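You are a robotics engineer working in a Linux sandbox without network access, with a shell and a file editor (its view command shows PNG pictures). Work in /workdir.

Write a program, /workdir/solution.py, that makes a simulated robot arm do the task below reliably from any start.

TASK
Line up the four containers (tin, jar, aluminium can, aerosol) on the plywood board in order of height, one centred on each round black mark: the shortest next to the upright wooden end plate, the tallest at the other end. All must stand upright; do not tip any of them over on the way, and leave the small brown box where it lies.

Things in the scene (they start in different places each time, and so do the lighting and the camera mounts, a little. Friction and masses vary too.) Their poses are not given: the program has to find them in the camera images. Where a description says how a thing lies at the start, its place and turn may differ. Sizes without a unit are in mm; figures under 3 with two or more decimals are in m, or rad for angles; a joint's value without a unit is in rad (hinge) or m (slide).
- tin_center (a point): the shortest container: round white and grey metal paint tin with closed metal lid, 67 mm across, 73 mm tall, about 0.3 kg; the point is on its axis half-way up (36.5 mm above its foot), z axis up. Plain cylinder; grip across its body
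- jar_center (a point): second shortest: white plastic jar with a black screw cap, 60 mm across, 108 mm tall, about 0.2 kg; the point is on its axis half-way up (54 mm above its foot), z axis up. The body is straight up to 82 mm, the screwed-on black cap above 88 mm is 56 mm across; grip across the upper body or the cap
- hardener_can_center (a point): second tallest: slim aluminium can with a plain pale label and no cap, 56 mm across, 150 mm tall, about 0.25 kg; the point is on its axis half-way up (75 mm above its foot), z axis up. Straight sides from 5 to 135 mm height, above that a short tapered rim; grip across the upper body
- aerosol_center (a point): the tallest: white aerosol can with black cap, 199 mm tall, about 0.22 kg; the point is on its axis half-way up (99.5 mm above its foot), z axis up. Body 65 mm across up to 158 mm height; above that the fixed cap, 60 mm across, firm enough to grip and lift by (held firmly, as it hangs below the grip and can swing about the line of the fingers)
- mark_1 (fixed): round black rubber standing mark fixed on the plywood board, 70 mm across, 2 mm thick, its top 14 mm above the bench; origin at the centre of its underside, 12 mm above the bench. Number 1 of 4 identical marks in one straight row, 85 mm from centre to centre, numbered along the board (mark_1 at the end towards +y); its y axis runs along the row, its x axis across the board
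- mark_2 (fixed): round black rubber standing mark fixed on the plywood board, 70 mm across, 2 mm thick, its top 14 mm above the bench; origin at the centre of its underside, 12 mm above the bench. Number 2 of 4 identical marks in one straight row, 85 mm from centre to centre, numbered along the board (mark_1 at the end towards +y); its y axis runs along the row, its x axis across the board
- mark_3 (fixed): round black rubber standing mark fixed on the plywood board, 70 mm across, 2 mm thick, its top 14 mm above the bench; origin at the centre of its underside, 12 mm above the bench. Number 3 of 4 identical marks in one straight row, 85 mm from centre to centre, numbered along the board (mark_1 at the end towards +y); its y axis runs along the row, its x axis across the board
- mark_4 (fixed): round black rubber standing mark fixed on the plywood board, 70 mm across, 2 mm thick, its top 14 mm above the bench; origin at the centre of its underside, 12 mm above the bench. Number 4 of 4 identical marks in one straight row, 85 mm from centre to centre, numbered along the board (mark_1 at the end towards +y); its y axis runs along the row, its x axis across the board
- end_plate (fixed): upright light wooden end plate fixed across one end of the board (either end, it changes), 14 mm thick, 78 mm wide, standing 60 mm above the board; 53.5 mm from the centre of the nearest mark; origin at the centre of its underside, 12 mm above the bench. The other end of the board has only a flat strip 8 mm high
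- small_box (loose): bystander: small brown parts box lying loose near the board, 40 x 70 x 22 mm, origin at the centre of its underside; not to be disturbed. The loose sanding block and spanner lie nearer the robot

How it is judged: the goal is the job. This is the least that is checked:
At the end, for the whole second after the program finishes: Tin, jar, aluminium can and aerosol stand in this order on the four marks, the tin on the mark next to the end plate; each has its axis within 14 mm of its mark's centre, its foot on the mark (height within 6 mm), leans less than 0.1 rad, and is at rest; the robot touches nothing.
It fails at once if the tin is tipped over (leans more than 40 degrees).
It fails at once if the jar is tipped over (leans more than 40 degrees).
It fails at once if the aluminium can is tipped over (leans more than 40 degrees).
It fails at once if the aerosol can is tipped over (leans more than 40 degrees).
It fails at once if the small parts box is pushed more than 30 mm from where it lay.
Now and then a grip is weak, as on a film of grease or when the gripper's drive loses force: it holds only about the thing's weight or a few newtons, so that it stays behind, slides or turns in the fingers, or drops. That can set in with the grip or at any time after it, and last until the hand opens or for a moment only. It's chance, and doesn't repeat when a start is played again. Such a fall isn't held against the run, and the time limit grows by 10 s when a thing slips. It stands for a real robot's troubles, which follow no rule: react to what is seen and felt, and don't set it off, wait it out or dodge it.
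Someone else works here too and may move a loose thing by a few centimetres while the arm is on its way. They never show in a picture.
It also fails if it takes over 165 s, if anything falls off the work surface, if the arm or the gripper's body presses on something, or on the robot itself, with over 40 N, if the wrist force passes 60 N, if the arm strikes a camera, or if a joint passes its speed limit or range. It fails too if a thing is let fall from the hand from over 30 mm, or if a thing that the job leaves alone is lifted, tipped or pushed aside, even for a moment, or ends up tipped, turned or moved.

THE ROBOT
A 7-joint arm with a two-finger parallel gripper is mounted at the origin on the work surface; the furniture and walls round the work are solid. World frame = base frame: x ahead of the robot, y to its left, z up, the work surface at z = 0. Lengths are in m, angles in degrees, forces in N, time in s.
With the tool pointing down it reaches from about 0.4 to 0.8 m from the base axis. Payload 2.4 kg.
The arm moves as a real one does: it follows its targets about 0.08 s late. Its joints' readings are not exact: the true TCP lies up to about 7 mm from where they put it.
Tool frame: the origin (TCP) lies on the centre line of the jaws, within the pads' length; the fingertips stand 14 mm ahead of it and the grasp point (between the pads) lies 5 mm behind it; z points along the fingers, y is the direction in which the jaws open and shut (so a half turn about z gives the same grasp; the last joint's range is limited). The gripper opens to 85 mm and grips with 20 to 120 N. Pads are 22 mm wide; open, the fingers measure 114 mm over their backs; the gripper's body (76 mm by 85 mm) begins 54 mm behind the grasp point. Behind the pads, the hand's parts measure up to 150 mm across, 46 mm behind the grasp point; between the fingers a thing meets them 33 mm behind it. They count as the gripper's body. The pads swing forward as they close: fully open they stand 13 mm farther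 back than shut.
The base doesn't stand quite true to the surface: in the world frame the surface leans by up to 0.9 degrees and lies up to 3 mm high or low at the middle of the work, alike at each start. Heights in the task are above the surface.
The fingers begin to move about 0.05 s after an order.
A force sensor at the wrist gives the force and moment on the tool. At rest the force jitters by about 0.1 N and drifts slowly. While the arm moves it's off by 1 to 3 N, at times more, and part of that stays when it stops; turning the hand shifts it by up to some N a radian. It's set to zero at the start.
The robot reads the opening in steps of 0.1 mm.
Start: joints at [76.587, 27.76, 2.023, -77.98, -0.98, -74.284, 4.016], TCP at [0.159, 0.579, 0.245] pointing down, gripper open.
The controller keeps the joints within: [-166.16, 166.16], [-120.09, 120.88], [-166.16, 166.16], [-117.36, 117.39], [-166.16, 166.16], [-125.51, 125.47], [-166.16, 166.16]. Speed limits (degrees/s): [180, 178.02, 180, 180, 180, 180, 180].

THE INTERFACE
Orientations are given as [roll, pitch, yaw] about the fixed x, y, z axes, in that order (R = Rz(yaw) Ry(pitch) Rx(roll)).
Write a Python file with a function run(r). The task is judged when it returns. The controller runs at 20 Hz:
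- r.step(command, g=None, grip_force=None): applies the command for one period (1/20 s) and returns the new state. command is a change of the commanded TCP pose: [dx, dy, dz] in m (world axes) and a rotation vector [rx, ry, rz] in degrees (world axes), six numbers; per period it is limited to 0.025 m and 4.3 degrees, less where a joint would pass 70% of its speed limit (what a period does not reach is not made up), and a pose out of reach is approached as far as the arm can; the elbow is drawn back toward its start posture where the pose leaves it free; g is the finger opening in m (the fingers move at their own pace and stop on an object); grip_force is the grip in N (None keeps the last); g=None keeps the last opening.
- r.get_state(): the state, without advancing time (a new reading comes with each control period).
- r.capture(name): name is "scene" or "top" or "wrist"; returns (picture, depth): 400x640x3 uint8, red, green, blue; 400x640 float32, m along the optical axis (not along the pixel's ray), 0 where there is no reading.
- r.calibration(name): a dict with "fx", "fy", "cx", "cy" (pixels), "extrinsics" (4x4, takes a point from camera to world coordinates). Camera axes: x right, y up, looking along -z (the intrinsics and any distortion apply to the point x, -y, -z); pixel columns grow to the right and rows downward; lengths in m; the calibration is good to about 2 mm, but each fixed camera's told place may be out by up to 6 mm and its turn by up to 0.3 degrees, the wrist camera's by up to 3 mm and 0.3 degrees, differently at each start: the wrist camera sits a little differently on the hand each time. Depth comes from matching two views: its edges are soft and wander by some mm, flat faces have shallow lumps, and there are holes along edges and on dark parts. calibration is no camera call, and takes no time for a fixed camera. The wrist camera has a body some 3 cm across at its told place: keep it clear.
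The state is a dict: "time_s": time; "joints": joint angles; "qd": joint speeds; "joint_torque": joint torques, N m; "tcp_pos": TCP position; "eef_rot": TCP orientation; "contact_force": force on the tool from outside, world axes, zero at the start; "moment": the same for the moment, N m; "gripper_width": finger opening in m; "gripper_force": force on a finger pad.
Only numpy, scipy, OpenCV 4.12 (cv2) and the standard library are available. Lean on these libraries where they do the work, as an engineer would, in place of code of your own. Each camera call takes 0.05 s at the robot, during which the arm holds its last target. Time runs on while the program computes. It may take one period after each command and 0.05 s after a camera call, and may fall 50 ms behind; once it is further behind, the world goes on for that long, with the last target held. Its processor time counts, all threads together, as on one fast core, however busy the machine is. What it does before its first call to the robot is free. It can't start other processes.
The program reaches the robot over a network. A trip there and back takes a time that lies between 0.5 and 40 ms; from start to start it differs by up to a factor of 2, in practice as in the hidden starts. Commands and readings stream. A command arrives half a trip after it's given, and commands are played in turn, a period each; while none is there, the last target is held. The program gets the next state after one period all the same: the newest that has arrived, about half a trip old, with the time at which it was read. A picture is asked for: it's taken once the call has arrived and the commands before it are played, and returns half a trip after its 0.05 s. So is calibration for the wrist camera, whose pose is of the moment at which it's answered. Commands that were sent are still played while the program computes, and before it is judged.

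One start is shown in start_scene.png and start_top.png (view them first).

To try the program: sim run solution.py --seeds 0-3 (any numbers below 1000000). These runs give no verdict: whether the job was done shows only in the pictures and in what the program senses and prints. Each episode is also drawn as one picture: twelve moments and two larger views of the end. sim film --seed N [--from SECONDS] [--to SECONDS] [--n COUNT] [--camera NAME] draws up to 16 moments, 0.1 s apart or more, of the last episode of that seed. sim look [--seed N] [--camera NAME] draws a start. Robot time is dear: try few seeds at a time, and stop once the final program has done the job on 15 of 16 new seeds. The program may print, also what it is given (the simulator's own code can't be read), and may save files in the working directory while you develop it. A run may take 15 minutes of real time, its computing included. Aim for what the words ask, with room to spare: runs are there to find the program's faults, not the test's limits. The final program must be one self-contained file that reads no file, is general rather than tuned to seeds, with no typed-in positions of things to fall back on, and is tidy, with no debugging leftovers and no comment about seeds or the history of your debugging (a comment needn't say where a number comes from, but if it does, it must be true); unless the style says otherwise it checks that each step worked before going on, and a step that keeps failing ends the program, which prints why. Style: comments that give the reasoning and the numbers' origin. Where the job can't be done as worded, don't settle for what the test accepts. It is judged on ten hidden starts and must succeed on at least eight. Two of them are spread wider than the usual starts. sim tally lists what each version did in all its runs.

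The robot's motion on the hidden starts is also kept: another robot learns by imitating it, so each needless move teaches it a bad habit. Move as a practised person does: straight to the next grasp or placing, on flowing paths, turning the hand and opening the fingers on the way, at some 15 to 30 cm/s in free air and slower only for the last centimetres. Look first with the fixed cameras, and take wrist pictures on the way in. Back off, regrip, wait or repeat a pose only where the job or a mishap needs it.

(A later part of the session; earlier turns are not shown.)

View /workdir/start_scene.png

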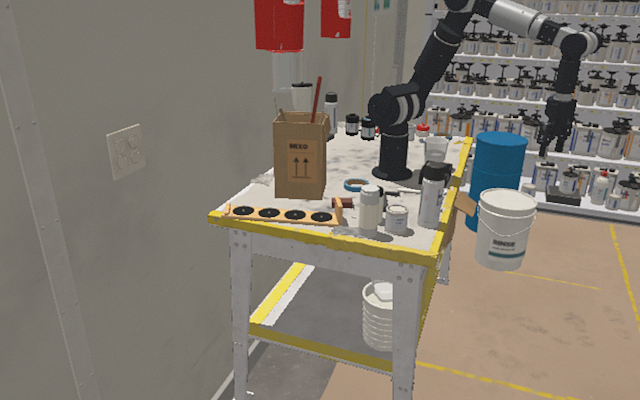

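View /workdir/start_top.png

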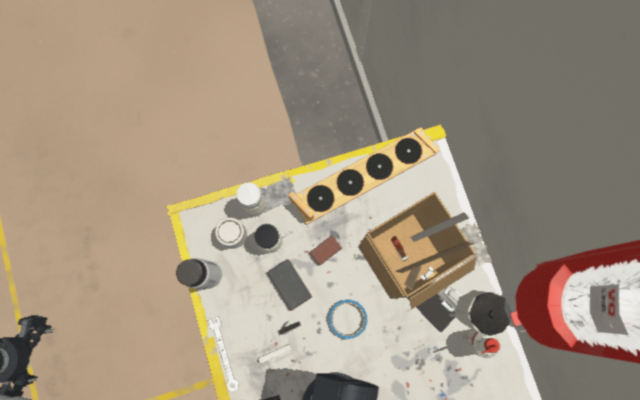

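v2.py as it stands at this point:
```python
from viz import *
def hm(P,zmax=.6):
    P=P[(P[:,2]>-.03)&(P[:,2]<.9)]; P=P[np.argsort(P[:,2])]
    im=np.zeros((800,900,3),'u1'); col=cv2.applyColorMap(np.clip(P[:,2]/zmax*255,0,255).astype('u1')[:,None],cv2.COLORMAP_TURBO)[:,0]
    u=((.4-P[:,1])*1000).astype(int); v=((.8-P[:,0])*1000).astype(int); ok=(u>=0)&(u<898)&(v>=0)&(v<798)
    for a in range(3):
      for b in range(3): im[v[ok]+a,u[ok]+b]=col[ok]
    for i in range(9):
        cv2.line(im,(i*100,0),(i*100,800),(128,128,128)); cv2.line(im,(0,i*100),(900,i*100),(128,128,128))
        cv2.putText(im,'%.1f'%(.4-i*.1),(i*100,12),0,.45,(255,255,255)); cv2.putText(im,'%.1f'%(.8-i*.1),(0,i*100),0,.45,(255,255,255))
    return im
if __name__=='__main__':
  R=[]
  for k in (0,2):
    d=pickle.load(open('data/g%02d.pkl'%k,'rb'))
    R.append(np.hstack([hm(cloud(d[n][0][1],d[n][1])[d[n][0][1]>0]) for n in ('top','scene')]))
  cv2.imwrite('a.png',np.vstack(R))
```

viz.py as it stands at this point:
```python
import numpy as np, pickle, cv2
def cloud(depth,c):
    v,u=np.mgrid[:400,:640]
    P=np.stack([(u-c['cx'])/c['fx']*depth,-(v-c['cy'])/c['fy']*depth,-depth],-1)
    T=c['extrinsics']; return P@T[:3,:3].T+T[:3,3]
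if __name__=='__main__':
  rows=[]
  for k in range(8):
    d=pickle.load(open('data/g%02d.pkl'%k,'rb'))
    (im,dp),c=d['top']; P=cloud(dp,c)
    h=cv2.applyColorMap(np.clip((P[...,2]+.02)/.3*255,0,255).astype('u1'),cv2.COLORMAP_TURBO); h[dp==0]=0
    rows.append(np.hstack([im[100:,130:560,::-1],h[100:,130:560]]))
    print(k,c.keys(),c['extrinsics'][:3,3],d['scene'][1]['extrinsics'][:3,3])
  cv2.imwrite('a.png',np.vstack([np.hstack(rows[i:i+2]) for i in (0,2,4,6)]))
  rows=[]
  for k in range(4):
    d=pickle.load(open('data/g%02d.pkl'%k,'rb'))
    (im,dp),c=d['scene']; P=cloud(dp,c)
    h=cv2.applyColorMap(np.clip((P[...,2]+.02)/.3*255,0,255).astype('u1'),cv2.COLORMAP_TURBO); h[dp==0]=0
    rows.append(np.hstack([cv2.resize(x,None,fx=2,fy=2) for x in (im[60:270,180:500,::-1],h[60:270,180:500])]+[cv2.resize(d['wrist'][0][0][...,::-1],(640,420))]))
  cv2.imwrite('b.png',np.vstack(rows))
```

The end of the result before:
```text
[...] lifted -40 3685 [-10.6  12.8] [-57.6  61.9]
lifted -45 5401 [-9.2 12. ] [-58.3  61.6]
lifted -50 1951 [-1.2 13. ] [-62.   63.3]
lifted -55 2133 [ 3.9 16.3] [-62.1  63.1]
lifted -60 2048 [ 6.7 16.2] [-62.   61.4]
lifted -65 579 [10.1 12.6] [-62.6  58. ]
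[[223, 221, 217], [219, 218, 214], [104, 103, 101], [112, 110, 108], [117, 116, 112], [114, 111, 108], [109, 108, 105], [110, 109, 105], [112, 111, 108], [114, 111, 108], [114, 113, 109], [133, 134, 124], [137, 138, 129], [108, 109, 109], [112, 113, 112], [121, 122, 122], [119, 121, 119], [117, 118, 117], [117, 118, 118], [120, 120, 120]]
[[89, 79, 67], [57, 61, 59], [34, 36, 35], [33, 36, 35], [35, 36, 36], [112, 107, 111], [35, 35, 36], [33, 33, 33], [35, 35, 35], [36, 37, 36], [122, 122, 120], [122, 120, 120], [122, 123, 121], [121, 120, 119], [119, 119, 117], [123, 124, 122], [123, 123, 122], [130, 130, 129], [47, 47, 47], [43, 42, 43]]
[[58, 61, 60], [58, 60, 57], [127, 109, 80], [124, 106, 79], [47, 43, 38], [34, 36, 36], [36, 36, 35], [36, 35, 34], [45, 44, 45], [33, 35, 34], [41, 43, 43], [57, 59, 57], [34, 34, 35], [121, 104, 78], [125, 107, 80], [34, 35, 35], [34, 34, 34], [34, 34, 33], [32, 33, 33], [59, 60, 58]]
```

```bash
cd /workdir; cat > solution.py <<'E'
"""Line up four containers by height on the marks of the plywood board.

The top camera gives a first map, good to a centimetre or so.  Wrist pictures, taken on the
way in to each grasp and each placing, refine it to about a millimetre and show what has been
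moved or has slipped.  Every container is gripped from above and carried low, because a grip
may fail at any time and a short fall leaves it standing.  The order of the four is chosen so
that the hand fits beside the neighbours and the carries stay short and low.

Lengths are in m, angles in degrees, forces in N.  A pose is [x, y, z, yaw] of the TCP with
the fingers pointing down.
"""
import itertools
from dataclasses import dataclass
from functools import lru_cache

import cv2
import numpy as np
from scipy.ndimage import gaussian_filter1d
from scipy.spatial.transform import Rotation, Slerp

cv2.setNumThreads(1)  # all threads' time counts, so more of them only add overhead

DT = 0.05             # control period, also the length of a camera call
TIME_LIMIT = 150.0    # the task allows 165 s; no new attempt starts after this
MAX_SETBACKS = 5      # per container

# The board, from the task's description.
MARK_RADIUS, MARK_PITCH, MARK_TOP = 0.035, 0.085, 0.014
PLATE_OFFSET, PLATE_TOP, PLATE_WIDTH, PLATE_THICKNESS = 0.0535, 0.072, 0.078, 0.014
SEATED = 0.009        # 14 mm are allowed; the rest is left for the wrist camera's error

# The open hand as upright cylinders: tool x, tool y, radius, height of the underside above
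# the TCP.  From the task's sizes, checked against the wrist camera's view of the fingers.
HAND = np.array([
    [0.000, 0.046, 0.016, -0.012], [0.000, -0.046, 0.016, -0.012],  # fingers, 114 mm over all
    [0.000, 0.057, 0.020, 0.018], [0.000, -0.057, 0.020, 0.018],    # knuckles, 150 mm over all
    [0.000, 0.005, 0.039, 0.057], [0.000, -0.005, 0.039, 0.057],    # body, 76 by 85 mm
    [0.078, -0.012, 0.026, 0.104]])                                 # wrist camera
FINGERTIP = 0.014     # below the TCP
OPEN = 0.085
GRIP_FORCE = 50.0     # firm enough that the aerosol does not swing about the fingers
YAW_RANGE = 156.0     # of the hand about the arm's bearing; the last joint stops at 166

FREE_SPEED, CARRY_SPEED, NEAR_SPEED, TOUCH_SPEED = 0.28, 0.24, 0.11, 0.022
ACCELERATION = 0.7
TURN_LENGTH = 0.004   # path length that one degree of yaw counts for: at most 70 degrees/s
PATH_STEP = 0.002


class Setback(Exception):
    """A step did not work; the job goes on from what is seen next."""


class Failure(Exception):
    """The job cannot be finished."""


@dataclass(eq=False)
class Container:
    name: str
    height: float
    radius: float
    top_radius: float
    grip_width: float
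    grip_depth: float          # of the TCP below the top
    top: np.ndarray = None     # centre of the top face, as last seen
    mark: int = None           # index into Scene.marks
    setbacks: int = 0

    def grasp_pose(self, yaw):
        return np.r_[self.top[:2], self.top[2] - self.grip_depth, yaw]


def make_containers():
    """Shortest first.  A top meets the hand 38 mm behind the TCP, so 28 mm is as deep as the
    grip goes; on the aerosol it is less, to keep the pads on the 41 mm high cap."""
    return [Container("tin", 0.073, 0.0335, 0.0335, 0.067, 0.028),
            Container("jar", 0.108, 0.030, 0.028, 0.060, 0.028),
            Container("can", 0.150, 0.028, 0.026, 0.056, 0.028),
            Container("aerosol", 0.199, 0.0325, 0.030, 0.060, 0.025)]


def smoothstep(u):
    u = np.clip(u, 0.0, 1.0)
    return u * u * (3.0 - 2.0 * u)


def distance(a, b):
    """Horizontal distance."""
    return np.hypot(a[..., 0] - b[..., 0], a[..., 1] - b[..., 1])


# ---------------------------------------------------------------------------- seeing

class Grid:
    """A square of level cells about a point; axis 0 runs along x."""

    def __init__(self, centre, half, cell):
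        n = int(round(half / cell))
        self.cell, self.size = cell, 2 * n + 1
        self.corner = np.asarray(centre[:2]) - n * cell

    def point(self, index):
        return self.corner + np.asarray(index) * self.cell

    def points(self):
        return self.point(np.moveaxis(np.indices((self.size, self.size)), 0, -1))

    def index(self, xy):
        ij = np.clip(np.rint((xy - self.corner) / self.cell), 0, self.size - 1).astype(int)
        return ij[..., 0], ij[..., 1]

    def disc_scores(self, evidence, radius):
        """How well a disc fits at each cell, up to 1.  Evidence is +1 for the disc's face,
        -1 for anything else and 0 where hidden, so a partly hidden disc is still centred."""
        rim = 0.007
        n = int((radius + rim) / self.cell)
        d = np.hypot(*np.mgrid[-n:n + 1, -n:n + 1]) * self.cell
        kernel = np.clip((radius - d) / 0.003, -1, 1) * (d < radius + rim)
        kernel = (kernel / np.abs(kernel).sum()).astype(np.float32)
        return cv2.filter2D(evidence.astype(np.float32), -1, kernel,
                            borderType=cv2.BORDER_CONSTANT)

    def best_disc(self, evidence, radius):
        scores = self.disc_scores(evidence, radius)
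        index = np.unravel_index(scores.argmax(), scores.shape)
        return self.point(index), scores[index]


class View:
    """One picture with its depth, and the camera's pose when it was taken."""

    def __init__(self, picture, depth, calibration, pose):
        self.picture, self.origin, self.axes = picture, pose[:3, 3], pose[:3, :3]
        c = calibration
        self.lens = np.array([[c["fx"], 0, -c["cx"]], [0, -c["fy"], -c["cy"]], [0, 0, -1.0]])
        self.to_ray = (self.axes @ np.linalg.inv(self.lens)).astype(np.float32)
        # Black caps and marks are speckled with holes: fill them from the nearest surface.
        depth = np.where(depth > 0, depth, np.float32(99))
        depth = np.where(depth < 99, depth, cv2.erode(depth, np.ones((5, 5))))
        self.depth = np.where(depth < 99, depth, np.float32(np.nan))
        self.z = self.coordinate(2)

    def coordinate(self, axis):
        """World x, y or z of every pixel."""
        v, u = (np.arange(n, dtype=np.float32) for n in self.depth.shape)
        a, b, c = self.to_ray[axis]
        return np.float32(self.origin[axis]) + self.depth * (a * u + (b * v + c)[:, None])

    def project(self, image, grid, z):
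        """The image as it falls on the grid at height z; NaN outside the picture."""
        cells = np.array([[0, grid.cell, grid.corner[0] - self.origin[0]],
                          [grid.cell, 0, grid.corner[1] - self.origin[1]],
                          [0, 0, z - self.origin[2]]])
        return cv2.warpPerspective(image, self.lens @ self.axes.T @ cells, (grid.size,) * 2,
                                   flags=cv2.INTER_NEAREST | cv2.WARP_INVERSE_MAP,
                                   borderValue=(np.nan,) * 4)

    def level_disc(self, centre, radius, search, band, cell):
        """The best level disc within `band` of the centre's height: (centre, score)."""
        grid = Grid(centre, search + radius, cell)
        z = self.project(self.z, grid, centre[2])
        face = np.abs(z - centre[2]) < band
        xy, score = grid.best_disc(1.0 * face - (z <= centre[2] - band), radius)
        face &= distance(grid.points(), xy) < 0.7 * radius
        return (np.r_[xy, np.median(z[face])], score) if face.any() else (centre, 0.0)

    def find_top(self, container, near, search, band=0.016, least=0.55):
        """Centre of the container's top face, or None.  The heights differ by 35 mm or more,
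        so a band of 16 mm tells them apart; a second, thin band demands a flat face."""
        if near[2] + band > self.origin[2] - 0.04:
            return None
        top, score = self.level_disc(near, container.top_radius, search, band, 0.003)
        if score < 0.3:
            return None
        noise = 0.003 + 0.003 * np.linalg.norm(top - self.origin)  # grows with range
        top, score = self.level_disc(top, container.top_radius, 0.016, noise, 0.001)
        return top if score > least else None

    def brightness(self):
        red, green, blue = cv2.split(self.picture)
        return cv2.max(cv2.max(red, green), blue).astype(np.float32)

    def find_mark(self, near, brightness):
        """Centre of a mark's top that lies in full view near the given point, or None."""
        grid = Grid(near, MARK_RADIUS + 0.022, 0.001)
        middle = distance(grid.points(), near) < 0.022
        z = self.project(self.z, grid, near[2])
        level = middle & (np.abs(z - near[2]) < 0.010)
        if level.sum() < 0.7 * middle.sum():
            return None
        height = np.median(z[level])
        value = self.project(brightness, grid, height)
        # Rubber in the light is still darker than plywood in the shade, so the limit is
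        # taken from the lighter part of the mark itself.
        limit = 1.45 * np.nanpercentile(value[middle], 85) + 8
        evidence = (1.0 * (value < limit) - (value >= limit)) * ~(z > height + 0.010)
        xy, score = grid.best_disc(evidence, MARK_RADIUS)
        return np.r_[xy, height] if score > 0.75 else None


class Scene:
    """What is known of the bench: containers, marks, end plate, tall fixtures and edges."""

    def __init__(self, view, hand):
        self.containers = make_containers()
        self.map = Grid((0.0, 0.0), 0.9, 0.005)
        self.shift = None        # from the top camera's frame to the wrist camera's
        self.mark_weight = 0.0
        points = np.dstack([view.coordinate(axis) for axis in range(3)])
        self.fit_bench(points)
        height = points[..., 2] - self.bench(points)
        for container in self.containers:
            container.top = self.search(view, container)
            if container.top is None:
                raise Failure(f"the top camera shows no upright {container.name}")
        self.find_marks(view, height)
        self.find_plate(view)
        self.map_surroundings(view, points, height, hand)

    def fit_bench(self, points):
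        """The bench is the one large surface near z = 0; trim the rest away in steps."""
        p = points[::4, ::4].reshape(-1, 3)
        p = p[np.abs(p[:, 2]) < 0.03]
        design, keep = np.c_[p[:, :2], np.ones(len(p))], np.ones(len(p), bool)
        for limit in (0.012, 0.008, 0.005, 0.005):
            self.plane = np.linalg.lstsq(design[keep], p[keep, 2], rcond=None)[0]
            keep = np.abs(design @ self.plane - p[:, 2]) < limit

    def bench(self, p):
        return p[..., 0] * self.plane[0] + p[..., 1] * self.plane[1] + self.plane[2]

    def search(self, view, container):
        """Look for a container in all the space ahead of the robot, 0.85 m out."""
        ahead = np.array([0.55, 0.0])
        grid = Grid(ahead, 0.6, 0.004)
        cells = grid.points()
        height = view.project(view.z, grid, self.bench(ahead) + container.height)
        off = height - self.bench(cells) - container.height - 0.004
        scores = grid.disc_scores(1.0 * (np.abs(off) < 0.016) - (off <= -0.016),
                                  container.top_radius)
        reach = distance(cells, np.zeros(2))
        scores[(reach < 0.3) | (reach > 0.85)] = 0
        xy = grid.point(np.unravel_index(scores.argmax(), scores.shape))
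        near = np.r_[xy, self.bench(xy) + container.height + 0.004]
        return view.find_top(container, near, 0.012, least=0.35)

    def find_marks(self, view, height):
        """The four dark discs at board height that best make an evenly spaced row."""
        value = view.brightness()
        # The marks read at most a third as bright as the bench, shadows about half.
        dark = value < 0.42 * np.median(value[np.abs(height) < 0.005])
        dark &= ~(np.abs(height - MARK_TOP) > 0.025)
        ahead = np.array([0.55, 0.0])
        grid = Grid(ahead, 0.45, 0.002)
        evidence = view.project(2 * dark.astype(np.float32) - 1, grid,
                                self.bench(ahead) + MARK_TOP)
        scores = grid.disc_scores(np.nan_to_num(evidence), MARK_RADIUS)
        count, _, _, blobs = cv2.connectedComponentsWithStats((scores > 0.62).astype(np.uint8))
        discs = sorted(grid.point(blobs[1:count, ::-1]), key=lambda p: -p[1])
        steps = (1.5 - np.arange(4)) * MARK_PITCH
        rows = []
        for four in map(np.array, itertools.combinations(discs[:10], 4)):
            along = steps @ four
            along /= np.linalg.norm(along)
            row = four.mean(0) + np.outer(steps, along)
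            rows.append((distance(row, four).max(), along, row))
        if not rows or min(row[0] for row in rows) > 0.008:
            raise Failure("the top camera shows no row of four marks")
        _, self.along, row = min(rows, key=lambda row: row[0])  # towards mark_1, the +y end
        self.marks = np.c_[row, self.bench(row) + MARK_TOP]

    def plate_line(self, end):
        """Points along the top of a plate that stands next to mark `end` (0 or 3)."""
        mark, outward = self.marks[end], self.along * (1 if end == 0 else -1)
        across = np.outer(np.linspace(-0.5, 0.5, 7) * (PLATE_WIDTH - PLATE_THICKNESS),
                          (-outward[1], outward[0]))
        xy = mark[:2] + PLATE_OFFSET * outward + across
        return np.c_[xy, np.full(len(xy), mark[2] - MARK_TOP + PLATE_TOP)]

    def find_plate(self, view):
        """The plate's top is 72 mm up, the strip at the other end 20 mm."""
        error = {}
        for end in (0, 3):
            line = self.plate_line(end)
            grid = Grid(line.mean(0), 0.05, 0.002)
            z = np.nan_to_num(view.project(view.z, grid, line[0, 2]), nan=-1.0)
            z = cv2.dilate(z, np.ones((5, 5)))
            error[end] = abs(np.median(z[grid.index(line[:, :2])]) - line[0, 2])
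        self.plate_end = min(error, key=error.get)
        if abs(error[0] - error[3]) < 0.012:
            raise Failure("cannot tell at which end of the board the plate stands")
        for rank, container in enumerate(self.containers):
            container.mark = abs(self.plate_end - rank)

    def map_surroundings(self, view, points, height, hand):
        """Distances to the nearest tall fixture (wall, carton) and to the bench's edge."""
        tall = points[(height > PLATE_TOP + 0.02) & (height < 0.6)]
        for container in self.containers:  # with the smear that soft depth leaves behind them
            tall = tall[(distance(tall, container.top) > container.radius + 0.075)
                        | (tall[:, 2] > container.top[2] + 0.02)]
        along_arm = np.clip(tall[:, :2] @ hand[:2] / (hand[:2] @ hand[:2]), 0, 1)
        tall = tall[distance(tall, np.outer(along_arm, hand[:2])) > 0.2]
        free = np.ones((self.map.size,) * 2, np.uint8)
        free[self.map.index(tall[:, :2])] = 0
        bench = ~(view.project(view.z, self.map, 0.0) < -0.08)
        self.to_fixture, self.to_edge = (
            cv2.distanceTransform(mask.astype(np.uint8), cv2.DIST_L2, 5) * self.map.cell
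            for mask in (free, bench))

    def update(self, view, held=None):
        """Take in a wrist picture; returns the containers that it showed."""
        seen = {}
        for container in self.containers:
            if container is not held:
                top = view.find_top(container, container.top, 0.06)
                if top is not None:
                    seen[container] = top
        if self.shift is None:
            self.register([top - container.top for container, top in seen.items()])
        for container, top in seen.items():
            container.top = top
        self.refine_marks(view)
        return seen

    def register(self, offsets):
        """The top camera's error (6 mm and 0.3 degrees at 1.4 m, plus the arm's 7 mm) is
        much the same everywhere, so the first containers seen from the wrist correct all."""
        offsets = [offset for offset in offsets if np.hypot(*offset[:2]) < 0.021]
        if offsets:
            self.shift = np.median(offsets, axis=0)
            for container in self.containers:
                container.top = container.top + self.shift
            self.map.corner = self.map.corner + self.shift[:2]
            self.plane[2] += self.shift[2]
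            if not self.mark_weight:
                self.marks = self.marks + self.shift

    def refine_marks(self, view):
        """The row is rigid, so any bare mark places all four; near views count far more."""
        brightness = view.brightness()
        for index in range(4):
            found = view.find_mark(self.marks[index], brightness)
            if found is not None:
                weight = np.linalg.norm(found - view.origin) ** -6
                self.mark_weight = 0.5 * self.mark_weight + weight
                self.marks = self.marks + (found - self.marks[index]) * weight / self.mark_weight

    def seat(self, container):
        """Where the container's top is when it stands on its mark."""
        return self.marks[container.mark] + (0, 0, container.height)

    def seated(self, container):
        seat = self.seat(container)
        return distance(container.top, seat) < SEATED and abs(container.top[2] - seat[2]) < 0.007

    def obstacles(self, without=None, as_seated=()):
        """Upright cylinders [x, y, radius, top z]: the plate and the containers."""
        rows = [[x, y, 0.009, z] for x, y, z in self.plate_line(self.plate_end)]
        for container in self.containers:
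            if container is not without:
                x, y, z = self.seat(container) if container in as_seated else container.top
                rows.append([x, y, container.radius, z])
        return np.array(rows)


# ---------------------------------------------------------------------------- planning

def part_centres(poses, parts):
    """World x and y of each cylinder of the hand (tool z down, so tool y is mirrored)."""
    yaw = np.radians(poses[..., 3:4])
    c, s = np.cos(yaw), np.sin(yaw)
    return np.stack([poses[..., 0:1] + c * parts[:, 0] + s * parts[:, 1],
                     poses[..., 1:2] + s * parts[:, 0] - c * parts[:, 1]], -1)


def gaps(poses, parts, obstacles):
    """Horizontal gap between each part and each obstacle."""
    centres = part_centres(poses, parts).astype(np.float32)[..., None, :]
    d = centres - obstacles[:, :2].astype(np.float32)
    radii = (parts[:, 2:3] + obstacles[:, 2]).astype(np.float32)
    return np.sqrt(d[..., 0] ** 2 + d[..., 1] ** 2) - radii


def clearance(poses, parts, obstacles):
    """Least gap to the obstacles that reach up to a part, or to within 6 mm of it."""
    beside = obstacles[:, 3] + 0.006 > poses[..., 2, None, None] + parts[:, 3:4]
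    return np.where(beside, gaps(poses, parts, obstacles), 1.0).min((-2, -1))


def with_load(container):
    foot = container.grip_depth - container.height
    return np.vstack([HAND, [0, 0, container.radius, foot]])


def arc_length(poses):
    steps = np.diff(poses * (1, 1, 1, TURN_LENGTH), axis=0)
    return np.r_[0, np.cumsum(np.linalg.norm(steps, axis=1))]


def resample(poses, at):
    length = arc_length(poses)
    return np.column_stack([np.interp(at, length, column) for column in poses.T])


class Route:
    """A way from pose to pose: straight up, across on a gentle curve, straight down."""

    SWERVES = np.array(list(itertools.product((-0.15, -0.09, -0.04, 0, 0.04, 0.09, 0.15),
                                              repeat=2)))

    def __init__(self, scene, start, end, obstacles, rise, drop, load=None):
        self.start, self.end, self.obstacles, self.load = start, end, obstacles, load
        self.parts = with_load(load) if load else HAND
        self.lowest = start[2] + rise, end[2] + drop
        # The empty hand keeps well off, as things may have been moved since they were seen.
        self.side, self.above = (0.016, 0.018) if load else (0.040, 0.022)

        u = 0.5 - 0.5 * np.cos(np.linspace(0, np.pi, 28))
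        span = max(distance(start, end), 1e-6)
        sideways = np.array([start[1] - end[1], end[0] - start[0]]) / span
        swerves = self.SWERVES * min(1.0, span / 0.2) * (1.0 if load else 0.5)
        bulge = swerves @ [3 * u * (1 - u) ** 2, 3 * u * u * (1 - u)]
        ways = np.tile(start + np.outer(u, end - start), (len(swerves), 1, 1))
        ways[..., :2] += bulge[..., None] * sideways
        ways[..., 3] = start[3] + (end[3] - start[3]) * smoothstep(u)
        need = np.maximum(self.safe_height(ways), np.interp(u, (0, 1), self.lowest))
        ways[..., 2] = np.minimum(np.maximum.accumulate(need, 1),
                                  np.maximum.accumulate(need[:, ::-1], 1)[:, ::-1])
        costs = self.costs(scene, ways)
        self.way, self.cost = ways[costs.argmin()], costs.min()

    def safe_height(self, poses):
        """The least TCP height at which the hand and its load pass over the obstacles."""
        side = self.side
        if self.load:  # a load starts and ends nearer its neighbours, and may draw away low
            for pose in (self.start, self.end):
                side = np.minimum(side, gaps(pose, self.parts, self.obstacles) - 0.002
                                  + 0.2 * distance(poses, pose)[..., None, None])
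            side = np.maximum(side, 0.005)
        over = self.obstacles[:, 3] + self.above - self.parts[:, 3:4]
        return np.where(gaps(poses, self.parts, self.obstacles) < side, over, 0.0).max((-2, -1))

    def costs(self, scene, ways):
        """In metres of travel.  Height and the bench's edge count for a load: it may fall."""
        steps = distance(ways[:, 1:], ways[:, :-1])
        room = (scene.to_fixture[scene.map.index(part_centres(ways, self.parts))]
                - self.parts[:, 2]).min(-1)
        hazard = 300 * np.maximum(0, 0.03 - room)
        if self.load:
            hazard += 12 * (ways[..., 2] - min(self.lowest))
            hazard += 100 * np.maximum(0, 0.05 - scene.to_edge[scene.map.index(ways[..., :2])])
        climb = 2 * ways[..., 2].max(1) - self.start[2] - self.end[2]
        return ((1 + hazard[:, 1:]) * steps).sum(1) + climb

    def path(self):
        """The route with its corners rounded, raised until the rounding cuts nothing."""
        way = self.way.copy()
        run = arc_length(way * (1, 1, 0, 1)) + 1e-9 * np.arange(len(way))
        # Stretch the heights into one arch (their upper hull) instead of steps.
        for i, j in itertools.combinations(range(len(way)), 2):
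            chord = np.interp(run[i:j], run[[i, j]], self.way[[i, j], 2])
            way[i:j, 2] = np.maximum(way[i:j, 2], chord)
        rounding = min(0.020 if self.load else 0.032, 0.004 + run[-1] / 3) / PATH_STEP
        for _ in range(8):
            corners = np.vstack([self.start, way, self.end])
            length = arc_length(corners)[-1]
            path = resample(corners, np.linspace(0, length, int(length / PATH_STEP) + 3))
            pad = int(4 * rounding) + 2  # mirrored ends keep the start and the end in place
            path = np.pad(path, ((pad, pad), (0, 0)), "reflect", reflect_type="odd")
            path = gaussian_filter1d(path, rounding, axis=0)[pad:-pad]
            out, back = distance(path, self.start), distance(path, self.end)
            need = np.maximum(self.safe_height(path),
                              np.interp(out / (out + back + 1e-9), (0, 1), self.lowest))
            short = np.where(np.minimum(out, back) > 0.003, need - path[:, 2], 0.0)
            if self.lowest[0] <= self.start[2]:  # already in free air: may leave sideways
                short[out < np.minimum(back, 0.05)] = 0.0
            if short.max() < 0.002:
                break
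            way[:, 2] += short.max()
        return path


def reachable_yaw(yaw, point):
    bearing = np.degrees(np.arctan2(point[1], point[0]))
    return np.clip(yaw, bearing - YAW_RANGE, bearing + YAW_RANGE)


def placing_pose(scene, container):
    """Jaws across the board, where there is room for them, and the camera on the +y side,
    away from the wall, where it sees the bare marks and then the next container."""
    seat = scene.seat(container)
    yaw = reachable_yaw(np.degrees(np.arctan2(scene.along[1], scene.along[0])), seat)
    return np.r_[seat[:2], seat[2] - container.grip_depth, yaw]


def carry_route(scene, container, start, obstacles):
    # Straight up by the pads' length first: if the container stays behind, the fingers are
    # off it before they move sideways.  That also clears the small box and the board's strip.
    return Route(scene, start, placing_pose(scene, container), obstacles,
                 rise=container.grip_depth + FINGERTIP, drop=0.024, load=container)


def choose_next(scene, todo):
    """The container and grasp yaw that begin the cheapest order for all that remain."""

    @lru_cache(maxsize=None)
    def best(left):
        options = []
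        for container in left:
            done = [other for other in todo if other not in left]
            obstacles = scene.obstacles(container, done)
            end = placing_pose(scene, container)
            yaws = reachable_yaw(end[3] + np.arange(-150, 76, 7.5), container.top)
            grasps = np.array([container.grasp_pose(yaw) for yaw in yaws])
            room = clearance(grasps, HAND, obstacles)
            costs = (0.002 * np.abs(yaws - end[3]) + 25 * np.maximum(0, 0.018 - room)
                     + 100 * (room < 0.008))
            costs += 100 * (clearance(end, with_load(container), obstacles) < 0.004)
            grasp = grasps[costs.argmin()]
            cost = costs.min() + carry_route(scene, container, grasp, obstacles).cost
            rest = tuple(other for other in left if other is not container)
            options.append((cost + (best(rest)[0] if rest else 0), container, grasp[3],
                            costs.min() < 100))
        return min(options, key=lambda option: option[0])

    _, container, yaw, possible = best(tuple(todo))
    if not possible:
        raise Failure(f"no room for the hand to move the {container.name}")
    return container, yaw


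# ---------------------------------------------------------------------------- moving

def tool_matrix(position, rotation):
    matrix = np.eye(4)
    matrix[:3, :3], matrix[:3, 3] = rotation.as_matrix(), position
    return matrix


class Arm:
    """Follows paths at a smooth speed and takes wrist pictures on the way."""

    def __init__(self, robot):
        self.robot = robot
        self.wrist = robot.calibration("wrist")  # at rest, so it matches the state
        self.state = robot.get_state()
        turn = Rotation.from_euler("xyz", self.state["eef_rot"], degrees=True)
        tool = tool_matrix(self.state["tcp_pos"], turn)
        self.mount = np.linalg.inv(tool) @ self.wrist["extrinsics"]
        self.pose = np.r_[self.state["tcp_pos"], self.state["eef_rot"][2]]  # as commanded
        self.speed = 0.0

    @property
    def force(self):
        return self.state["contact_force"]

    @property
    def width(self):
        return self.state["gripper_width"]

    def step(self, pose=None, opening=None, grip_force=None):
        if pose is None:
            pose, self.speed = self.pose, 0.0
        dx, dy, dz, turn = pose - self.pose
        self.state = self.robot.step([dx, dy, dz, 0, 0, turn], opening, grip_force)
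        self.pose = np.array(pose)

    def fixed_view(self, name):
        calibration = self.robot.calibration(name)
        return View(*self.robot.capture(name), calibration, calibration["extrinsics"])

    def wrist_view(self):
        """The view and the TCP's position in it.  The picture is one camera call older than
        the state that follows it, so the pose is interpolated between two states."""
        before = self.robot.get_state()
        images = self.robot.capture("wrist")
        after = self.state = self.robot.get_state()
        u = np.clip(1 - DT / max(after["time_s"] - before["time_s"], DT), 0, 1)
        turns = Rotation.from_euler("xyz", [before["eef_rot"], after["eef_rot"]], degrees=True)
        tcp = (1 - u) * before["tcp_pos"] + u * after["tcp_pos"]
        pose = tool_matrix(tcp, Slerp([0, 1], turns)(u)) @ self.mount
        return View(*images, self.wrist, pose), tcp

    def begin(self, path, cruise, slow_length=0.0, end_speed=0.0):
        """Set a path and its speed: limited in bends and over the last `slow_length`."""
        self.path, self.travelled = path, 0.0
        self.limits = cruise, slow_length, end_speed
        s = self.arc = arc_length(path) + 1e-9 * np.arange(len(path))
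        bend = np.gradient(np.gradient(path[:, :3], s, axis=0), s, axis=0)
        squared = np.minimum(cruise ** 2,
                             1.3 * ACCELERATION / (np.linalg.norm(bend, axis=1) + 1e-9))
        squared = np.maximum(squared, 0.05 ** 2)
        squared = np.where(s[-1] - s < slow_length, np.minimum(squared, NEAR_SPEED ** 2), squared)
        squared[-1] = end_speed ** 2
        ramp = 2 * ACCELERATION * s
        self.squared_speed = np.minimum.accumulate((squared + ramp)[::-1])[::-1] - ramp

    @property
    def remaining(self):
        return self.arc[-1] - self.travelled

    def follow(self, until=0.0, watch=None):
        """Go on until only `until` of the path remains, calling `watch` each period."""
        while self.remaining > until + 1e-6:
            ahead = self.travelled + 0.5 * self.speed * DT
            allowed = np.sqrt(max(np.interp(ahead, self.arc, self.squared_speed), 0.0))
            self.speed = max(min(allowed, self.speed + ACCELERATION * DT), TOUCH_SPEED)
            self.travelled = min(self.travelled + self.speed * DT, self.arc[-1])
            self.step(resample(self.path, [self.travelled])[0])
            if watch:
                watch()

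    def steer(self, end, within):
        """Bend the rest of the path to a new end, the change being complete after `within`."""
        s = np.linspace(self.travelled, self.arc[-1], int(self.remaining / PATH_STEP) + 3)
        blend = smoothstep((s - s[0]) / min(within, self.remaining))
        self.begin(resample(self.path, s) + np.outer(blend, end - self.path[-1]), *self.limits)

    def brake(self):
        """Stop along the path in a couple of periods."""
        while self.speed > 0.09 and self.remaining > 0:
            self.speed -= 0.08
            self.travelled = min(self.travelled + self.speed * DT, self.arc[-1])
            self.step(resample(self.path, [self.travelled])[0])
        self.speed = 0.0

    def rise_to(self, z):
        if z > self.pose[2] + 0.001:
            self.speed = 0.0
            self.begin(np.linspace(self.pose, np.r_[self.pose[:2], z, self.pose[3]], 40),
                       FREE_SPEED)
            self.follow()

    def open(self):
        self.step(opening=OPEN)
        for _ in range(20):
            if self.width > OPEN - 0.008:  # the rest opens while the arm gets under way
                return
            self.step()
        raise Failure("the gripper does not open")


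# ---------------------------------------------------------------------------- the job

class Job:
    def __init__(self, robot):
        self.arm = Arm(robot)
        self.scene = Scene(self.arm.fixed_view("top"), self.arm.pose)

    def run(self):
        arm, scene = self.arm, self.scene
        while todo := [c for c in scene.containers if not scene.seated(c)]:
            if arm.state["time_s"] > TIME_LIMIT:
                raise Failure("out of time")
            container, yaw = choose_next(scene, todo)
            try:
                self.approach(container, yaw)
                self.grip(container)
                self.carry(container)
                self.release(container)
            except Setback as setback:
                print(f"{arm.state['time_s']:.1f} s, {container.name}: {setback}")
                container.setbacks += 1
                if container.setbacks >= MAX_SETBACKS:
                    raise Failure(f"the {container.name} keeps failing: {setback}")
        arm.rise_to(arm.pose[2] + self.rise_to_clear() + 0.02)
        errors = (f"{c.name} {1000 * distance(c.top, scene.seat(c)):.1f} mm"
                  for c in scene.containers)
        print("Done. Distance from the marks' centres:", ", ".join(errors))

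    def rise_to_clear(self):
        """How far the fingers must go straight up to be off the container between them."""
        pose = self.arm.pose
        tops = [c.top[2] for c in self.scene.containers if distance(c.top, pose) < 0.07]
        return max([0.0] + [top + FINGERTIP + 0.008 - pose[2] for top in tops])

    def approach(self, container, yaw):
        """Bring the open fingers round the container, looking for it on the way down."""
        arm, scene = self.arm, self.scene
        end = container.grasp_pose(yaw)
        entry = container.grip_depth + FINGERTIP  # the fingertips are level with the top
        route = Route(scene, arm.pose, end, scene.obstacles(), self.rise_to_clear(), entry + 0.01)
        arm.begin(route.path(), FREE_SPEED, slow_length=entry)
        # One look before the hand is among the containers, with 60 mm of path to steer in;
        # on a long way down a second one before the fingers reach the top.
        among = route.safe_height(end) - route.above - end[2]
        looks = [(among + 0.06, 0.055)] + [(entry + 0.035, 0.03)] * int(among > entry + 0.05)
        resting = arm.force

        def watch():
            if np.linalg.norm(arm.force - resting) > 12:  # motion alone gives a few newtons
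                arm.step(np.r_[arm.state["tcp_pos"], arm.pose[3]] + (0, 0, 0.004, 0))
                arm.rise_to(arm.pose[2] + 0.04)
                self.find_again(container)
                raise Setback("the hand touched something on the way in")

        for remaining, within in looks:
            arm.follow(remaining, watch)
            if container not in scene.update(arm.wrist_view()[0]):
                arm.brake()
                self.find_again(container)
                raise Setback("it was not where it had been seen")
            end = container.grasp_pose(yaw)
            if (clearance(end, HAND, scene.obstacles(container)) < 0.005
                    or distance(end, arm.path[-1]) > 0.8 * within):
                arm.brake()
                raise Setback("things have moved, so the grasp is planned anew")
            arm.steer(end, within)
        arm.follow(0.0, watch)

    def grip(self, container):
        arm = self.arm
        arm.step(opening=0.0, grip_force=GRIP_FORCE)
        for _ in range(20):
            before = arm.width
            arm.step()
            if arm.width < OPEN - 0.008 and before - arm.width < 0.001:
                break
        if abs(arm.width - container.grip_width) > 0.007:
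            width = arm.width
            self.let_go(container)
            raise Setback(f"the fingers closed to {1000 * width:.0f} mm")

    def carry(self, container):
        """Take the container to its mark and lower it until it stands."""
        arm, scene = self.arm, self.scene
        gripped = arm.width

        def watch():
            if arm.width < gripped - 0.012:
                arm.brake()
                self.let_go(container)
                raise Setback("it slipped out of the fingers")
            container.top = np.r_[arm.state["tcp_pos"][:2], container.top[2]]

        hover = 0.005  # from here on the force decides, as the heights are good to some 3 mm
        path = carry_route(scene, container, arm.pose, scene.obstacles(container)).path()
        path[:, 2] = np.maximum(path[:, 2], np.where(
            distance(path, path[-1]) < 0.003, path[-1, 2] + hover, 0.0))
        path = path[np.r_[True, np.diff(arc_length(path)) > 1e-4]]
        arm.begin(path, CARRY_SPEED, slow_length=0.025, end_speed=TOUCH_SPEED)
        arm.follow(0.075, watch)

        # The same picture shows the marks and how the container sits in the hand, so the
        # camera's own error drops out of the placing.
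        view, tcp = arm.wrist_view()
        scene.update(view, held=container)
        top = view.find_top(container, tcp + (0, 0, container.grip_depth - 0.012), 0.02,
                            band=0.022, least=0.4)
        if top is None:
            top = tcp + (0, 0, container.grip_depth)
        end = np.r_[scene.seat(container) - (top - tcp) + (0, 0, hover), arm.path[-1, 3]]
        arm.steer(end, 0.05)
        arm.follow(0.012, watch)

        hanging = arm.force[2]
        while arm.force[2] < hanging + 5 and arm.pose[2] > end[2] - hover - 0.007:
            if arm.remaining > 1e-5:
                arm.follow(max(arm.remaining - 2e-6, 0.0), watch)
            else:
                arm.step(arm.pose - (0, 0, TOUCH_SPEED * DT, 0))
                watch()
        # The arm lags its target, so take the target back to where the foot met the mark.
        arm.step(np.r_[arm.pose[:2], arm.state["tcp_pos"][2], arm.pose[3]], opening=OPEN)
        container.top = np.r_[arm.pose[:2] + (top - tcp)[:2], scene.seat(container)[2]]

    def release(self, container):
        self.arm.open()
        if container not in self.scene.update(self.arm.wrist_view()[0]):
            self.find_again(container)
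        if not self.scene.seated(container):
            raise Setback("it does not stand on the centre of its mark")

    def let_go(self, container):
        self.arm.open()
        self.find_again(container)

    def find_again(self, container):
        """Look for a container from where the hand is, then from higher up."""
        arm, scene = self.arm, self.scene
        for height in (0.0, 0.30, 0.38):
            arm.rise_to(height)
            for _ in range(4):  # time for it to stop rocking
                arm.step()
            view = arm.wrist_view()[0]
            scene.update(view)
            near = np.r_[container.top[:2], scene.bench(container.top) + container.height + 0.007]
            top = view.find_top(container, near, 0.2)
            if top is not None:
                container.top = top
                return
        raise Failure(f"the {container.name} is nowhere to be seen standing upright")


def run(r):
    try:
        Job(r).run()
    except Failure as failure:
        print("Stopped:", failure)
E
cat > dbg.py <<'E'

import pickle, time, traceback
_run=run
class _R:
    def __init__(s,r): s.r=r; s.log=[]; s.pics=[]; s.cals={}; s.t=time.process_time(); s.big=[]
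    def tick(s):
        d=time.process_time()-s.t
        if d>.045: s.big.append((round(s.r.get_state()['time_s'],1),round(d,2)))
    def step(s,c,g=None,f=None):
        s.tick(); st=s.r.step(c,g,f); s.log.append((c,g,f,st)); s.t=time.process_time(); return st
    def get_state(s): return s.r.get_state()
    def calibration(s,n): c=s.r.calibration(n); s.cals[n]=(c,s.r.get_state()); return c
    def capture(s,n):
        s.tick(); a=s.r.get_state(); p=s.r.capture(n); s.pics.append((n,p,a,s.r.get_state())); s.t=time.process_time(); return p
def _wrap(name):
    f=getattr(Job,name)
    def g(self,c,*a):
        if name=='approach': _ev.append('%.1f %s y%.0f'%(self.arm.state['time_s'],c.name,a[0]))
        if name=='carry': _ev.append('w%.1f'%(self.arm.width*1e3))
        if name=='release': _ev.append('F%.0f|'%self.arm.force[2])
        return f(self,c,*a)
    setattr(Job,name,g)
_ev=[]
for _n in ('approach','carry','release'): _wrap(_n)
def run(r):
    R=_R(r)
    try: _run(R)
    except Exception: print(traceback.format_exc())
    key='%06d'%(int(R.cals['top'][0]['extrinsics'][0,3]*1e8)%1000000)
    print('log',key,' '.join(_ev),'slow',R.big)
    pickle.dump((R.log,R.pics,R.cals),open('/workdir/logs/%s.pkl'%key,'wb'))
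E
mkdir -p logs; cat > t1.py <<'E'
from solution import *
import pickle,time,glob
np.set_printoptions(precision=3,suppress=True,linewidth=200)
from v2 import hm
from viz import cloud
ims=[]
for f in sorted(glob.glob('data/*.pkl')):
    d=pickle.load(open(f,'rb')); t=time.process_time()
    V=View(*d['top'][0],d['top'][1],d['top'][1]['extrinsics']); S=Scene(V,np.array([.159,.579,.245,74.6])); t1=time.process_time()
    im=hm(cloud(*d['top'][0][1:],d['top'][1])[d['top'][0][1]>0],.3)
    todo=list(S.containers); o=''; T=[]
    while todo:
        t2=time.process_time(); c,y=choose_next(S,todo); t3=time.process_time(); R=carry_route(S,c,c.grasp_pose(y),S.obstacles(c)); p=R.path(); T+=[t3-t2,time.process_time()-t3]
        o+=' %s y%.0f room %.0f h%.0f cl%.0f|'%(c.name,y,1e3*clearance(c.grasp_pose(y),HAND,S.obstacles(c)),1e3*(p[:,2].max()-p[0,2]),1e3*clearance(p,with_load(c),S.obstacles(c)).min())
        cv2.polylines(im,[np.c_[(.4-p[:,1])*1000,(.8-p[:,0])*1000].astype('i4')],False,(255,255,255),2)
        c.top=S.seat(c); todo.remove(c)
    print(f,S.plate_end,'%.2f'%(t1-t),np.array(T),o); ims.append(cv2.resize(im[80:560,:780],None,fx=.8,fy=.8))
ims+=[ims[0]*0]*(-len(ims)%3)
cv2.imwrite('a.png',np.vstack([np.hstack(ims[i:i+3]) for i in range(0,len(ims),3)]))
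E
OMP_NUM_THREADS=1 python3 t1.py
```

View /workdir/a.png

```text
data/g00.pkl 3 0.07 [0.08  0.005 0.03  0.005 0.01  0.005 0.003 0.005]  tin y121 room 23 h162 cl11| jar y46 room 22 h110 cl21| can y121 room 133 h57 cl27| aerosol y121 room 374 h54 cl24|
data/g01.pkl 3 0.06 [0.084 0.005 0.03  0.005 0.011 0.005 0.003 0.005]  tin y117 room 17 h204 cl11| jar y57 room 17 h119 cl17| can y117 room 114 h113 cl18| aerosol y117 room 178 h55 cl25|
data/g02.pkl 0 0.06 [0.082 0.005 0.03  0.005 0.01  0.005 0.003 0.005]  aerosol y117 room 1000 h106 cl31| can y124 room 19 h104 cl14| jar y117 room 50 h104 cl18| tin y117 room 139 h115 cl10|
data/g03.pkl 0 0.06 [0.084 0.006 0.031 0.005 0.01  0.005 0.003 0.005]  aerosol y116 room 1000 h104 cl16| can y116 room 148 h102 cl14| jar y116 room 45 h108 cl18| tin y116 room 156 h116 cl10|
data/g04.pkl 3 0.06 [0.083 0.006 0.031 0.005 0.011 0.005 0.003 0.005]  tin y48 room 16 h108 cl11| jar y116 room 49 h57 cl22| can y116 room 23 h57 cl23| aerosol y116 room 341 h54 cl24|
data/g05.pkl 3 0.06 [0.083 0.005 0.032 0.006 0.011 0.005 0.003 0.005]  tin y133 room 11 h57 cl11| jar y43 room 15 h259 cl15| can y118 room 24 h221 cl19| aerosol y118 room 246 h56 cl24|
data/g06.pkl 0 0.06 [0.086 0.006 0.03  0.005 0.01  0.005 0.003 0.005]  aerosol y119 room 1000 h102 cl20| can y119 room 85 h106 cl14| jar y119 room 47 h108 cl18| tin y119 room 87 h113 cl10|
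data/g07.pkl 0 0.06 [0.084 0.005 0.032 0.005 0.011 0.006 0.003 0.005]  aerosol y119 room 1000 h105 cl36| can y119 room 64 h146 cl14| jar y119 room 77 h104 cl18| tin y119 room 231 h116 cl9|
```

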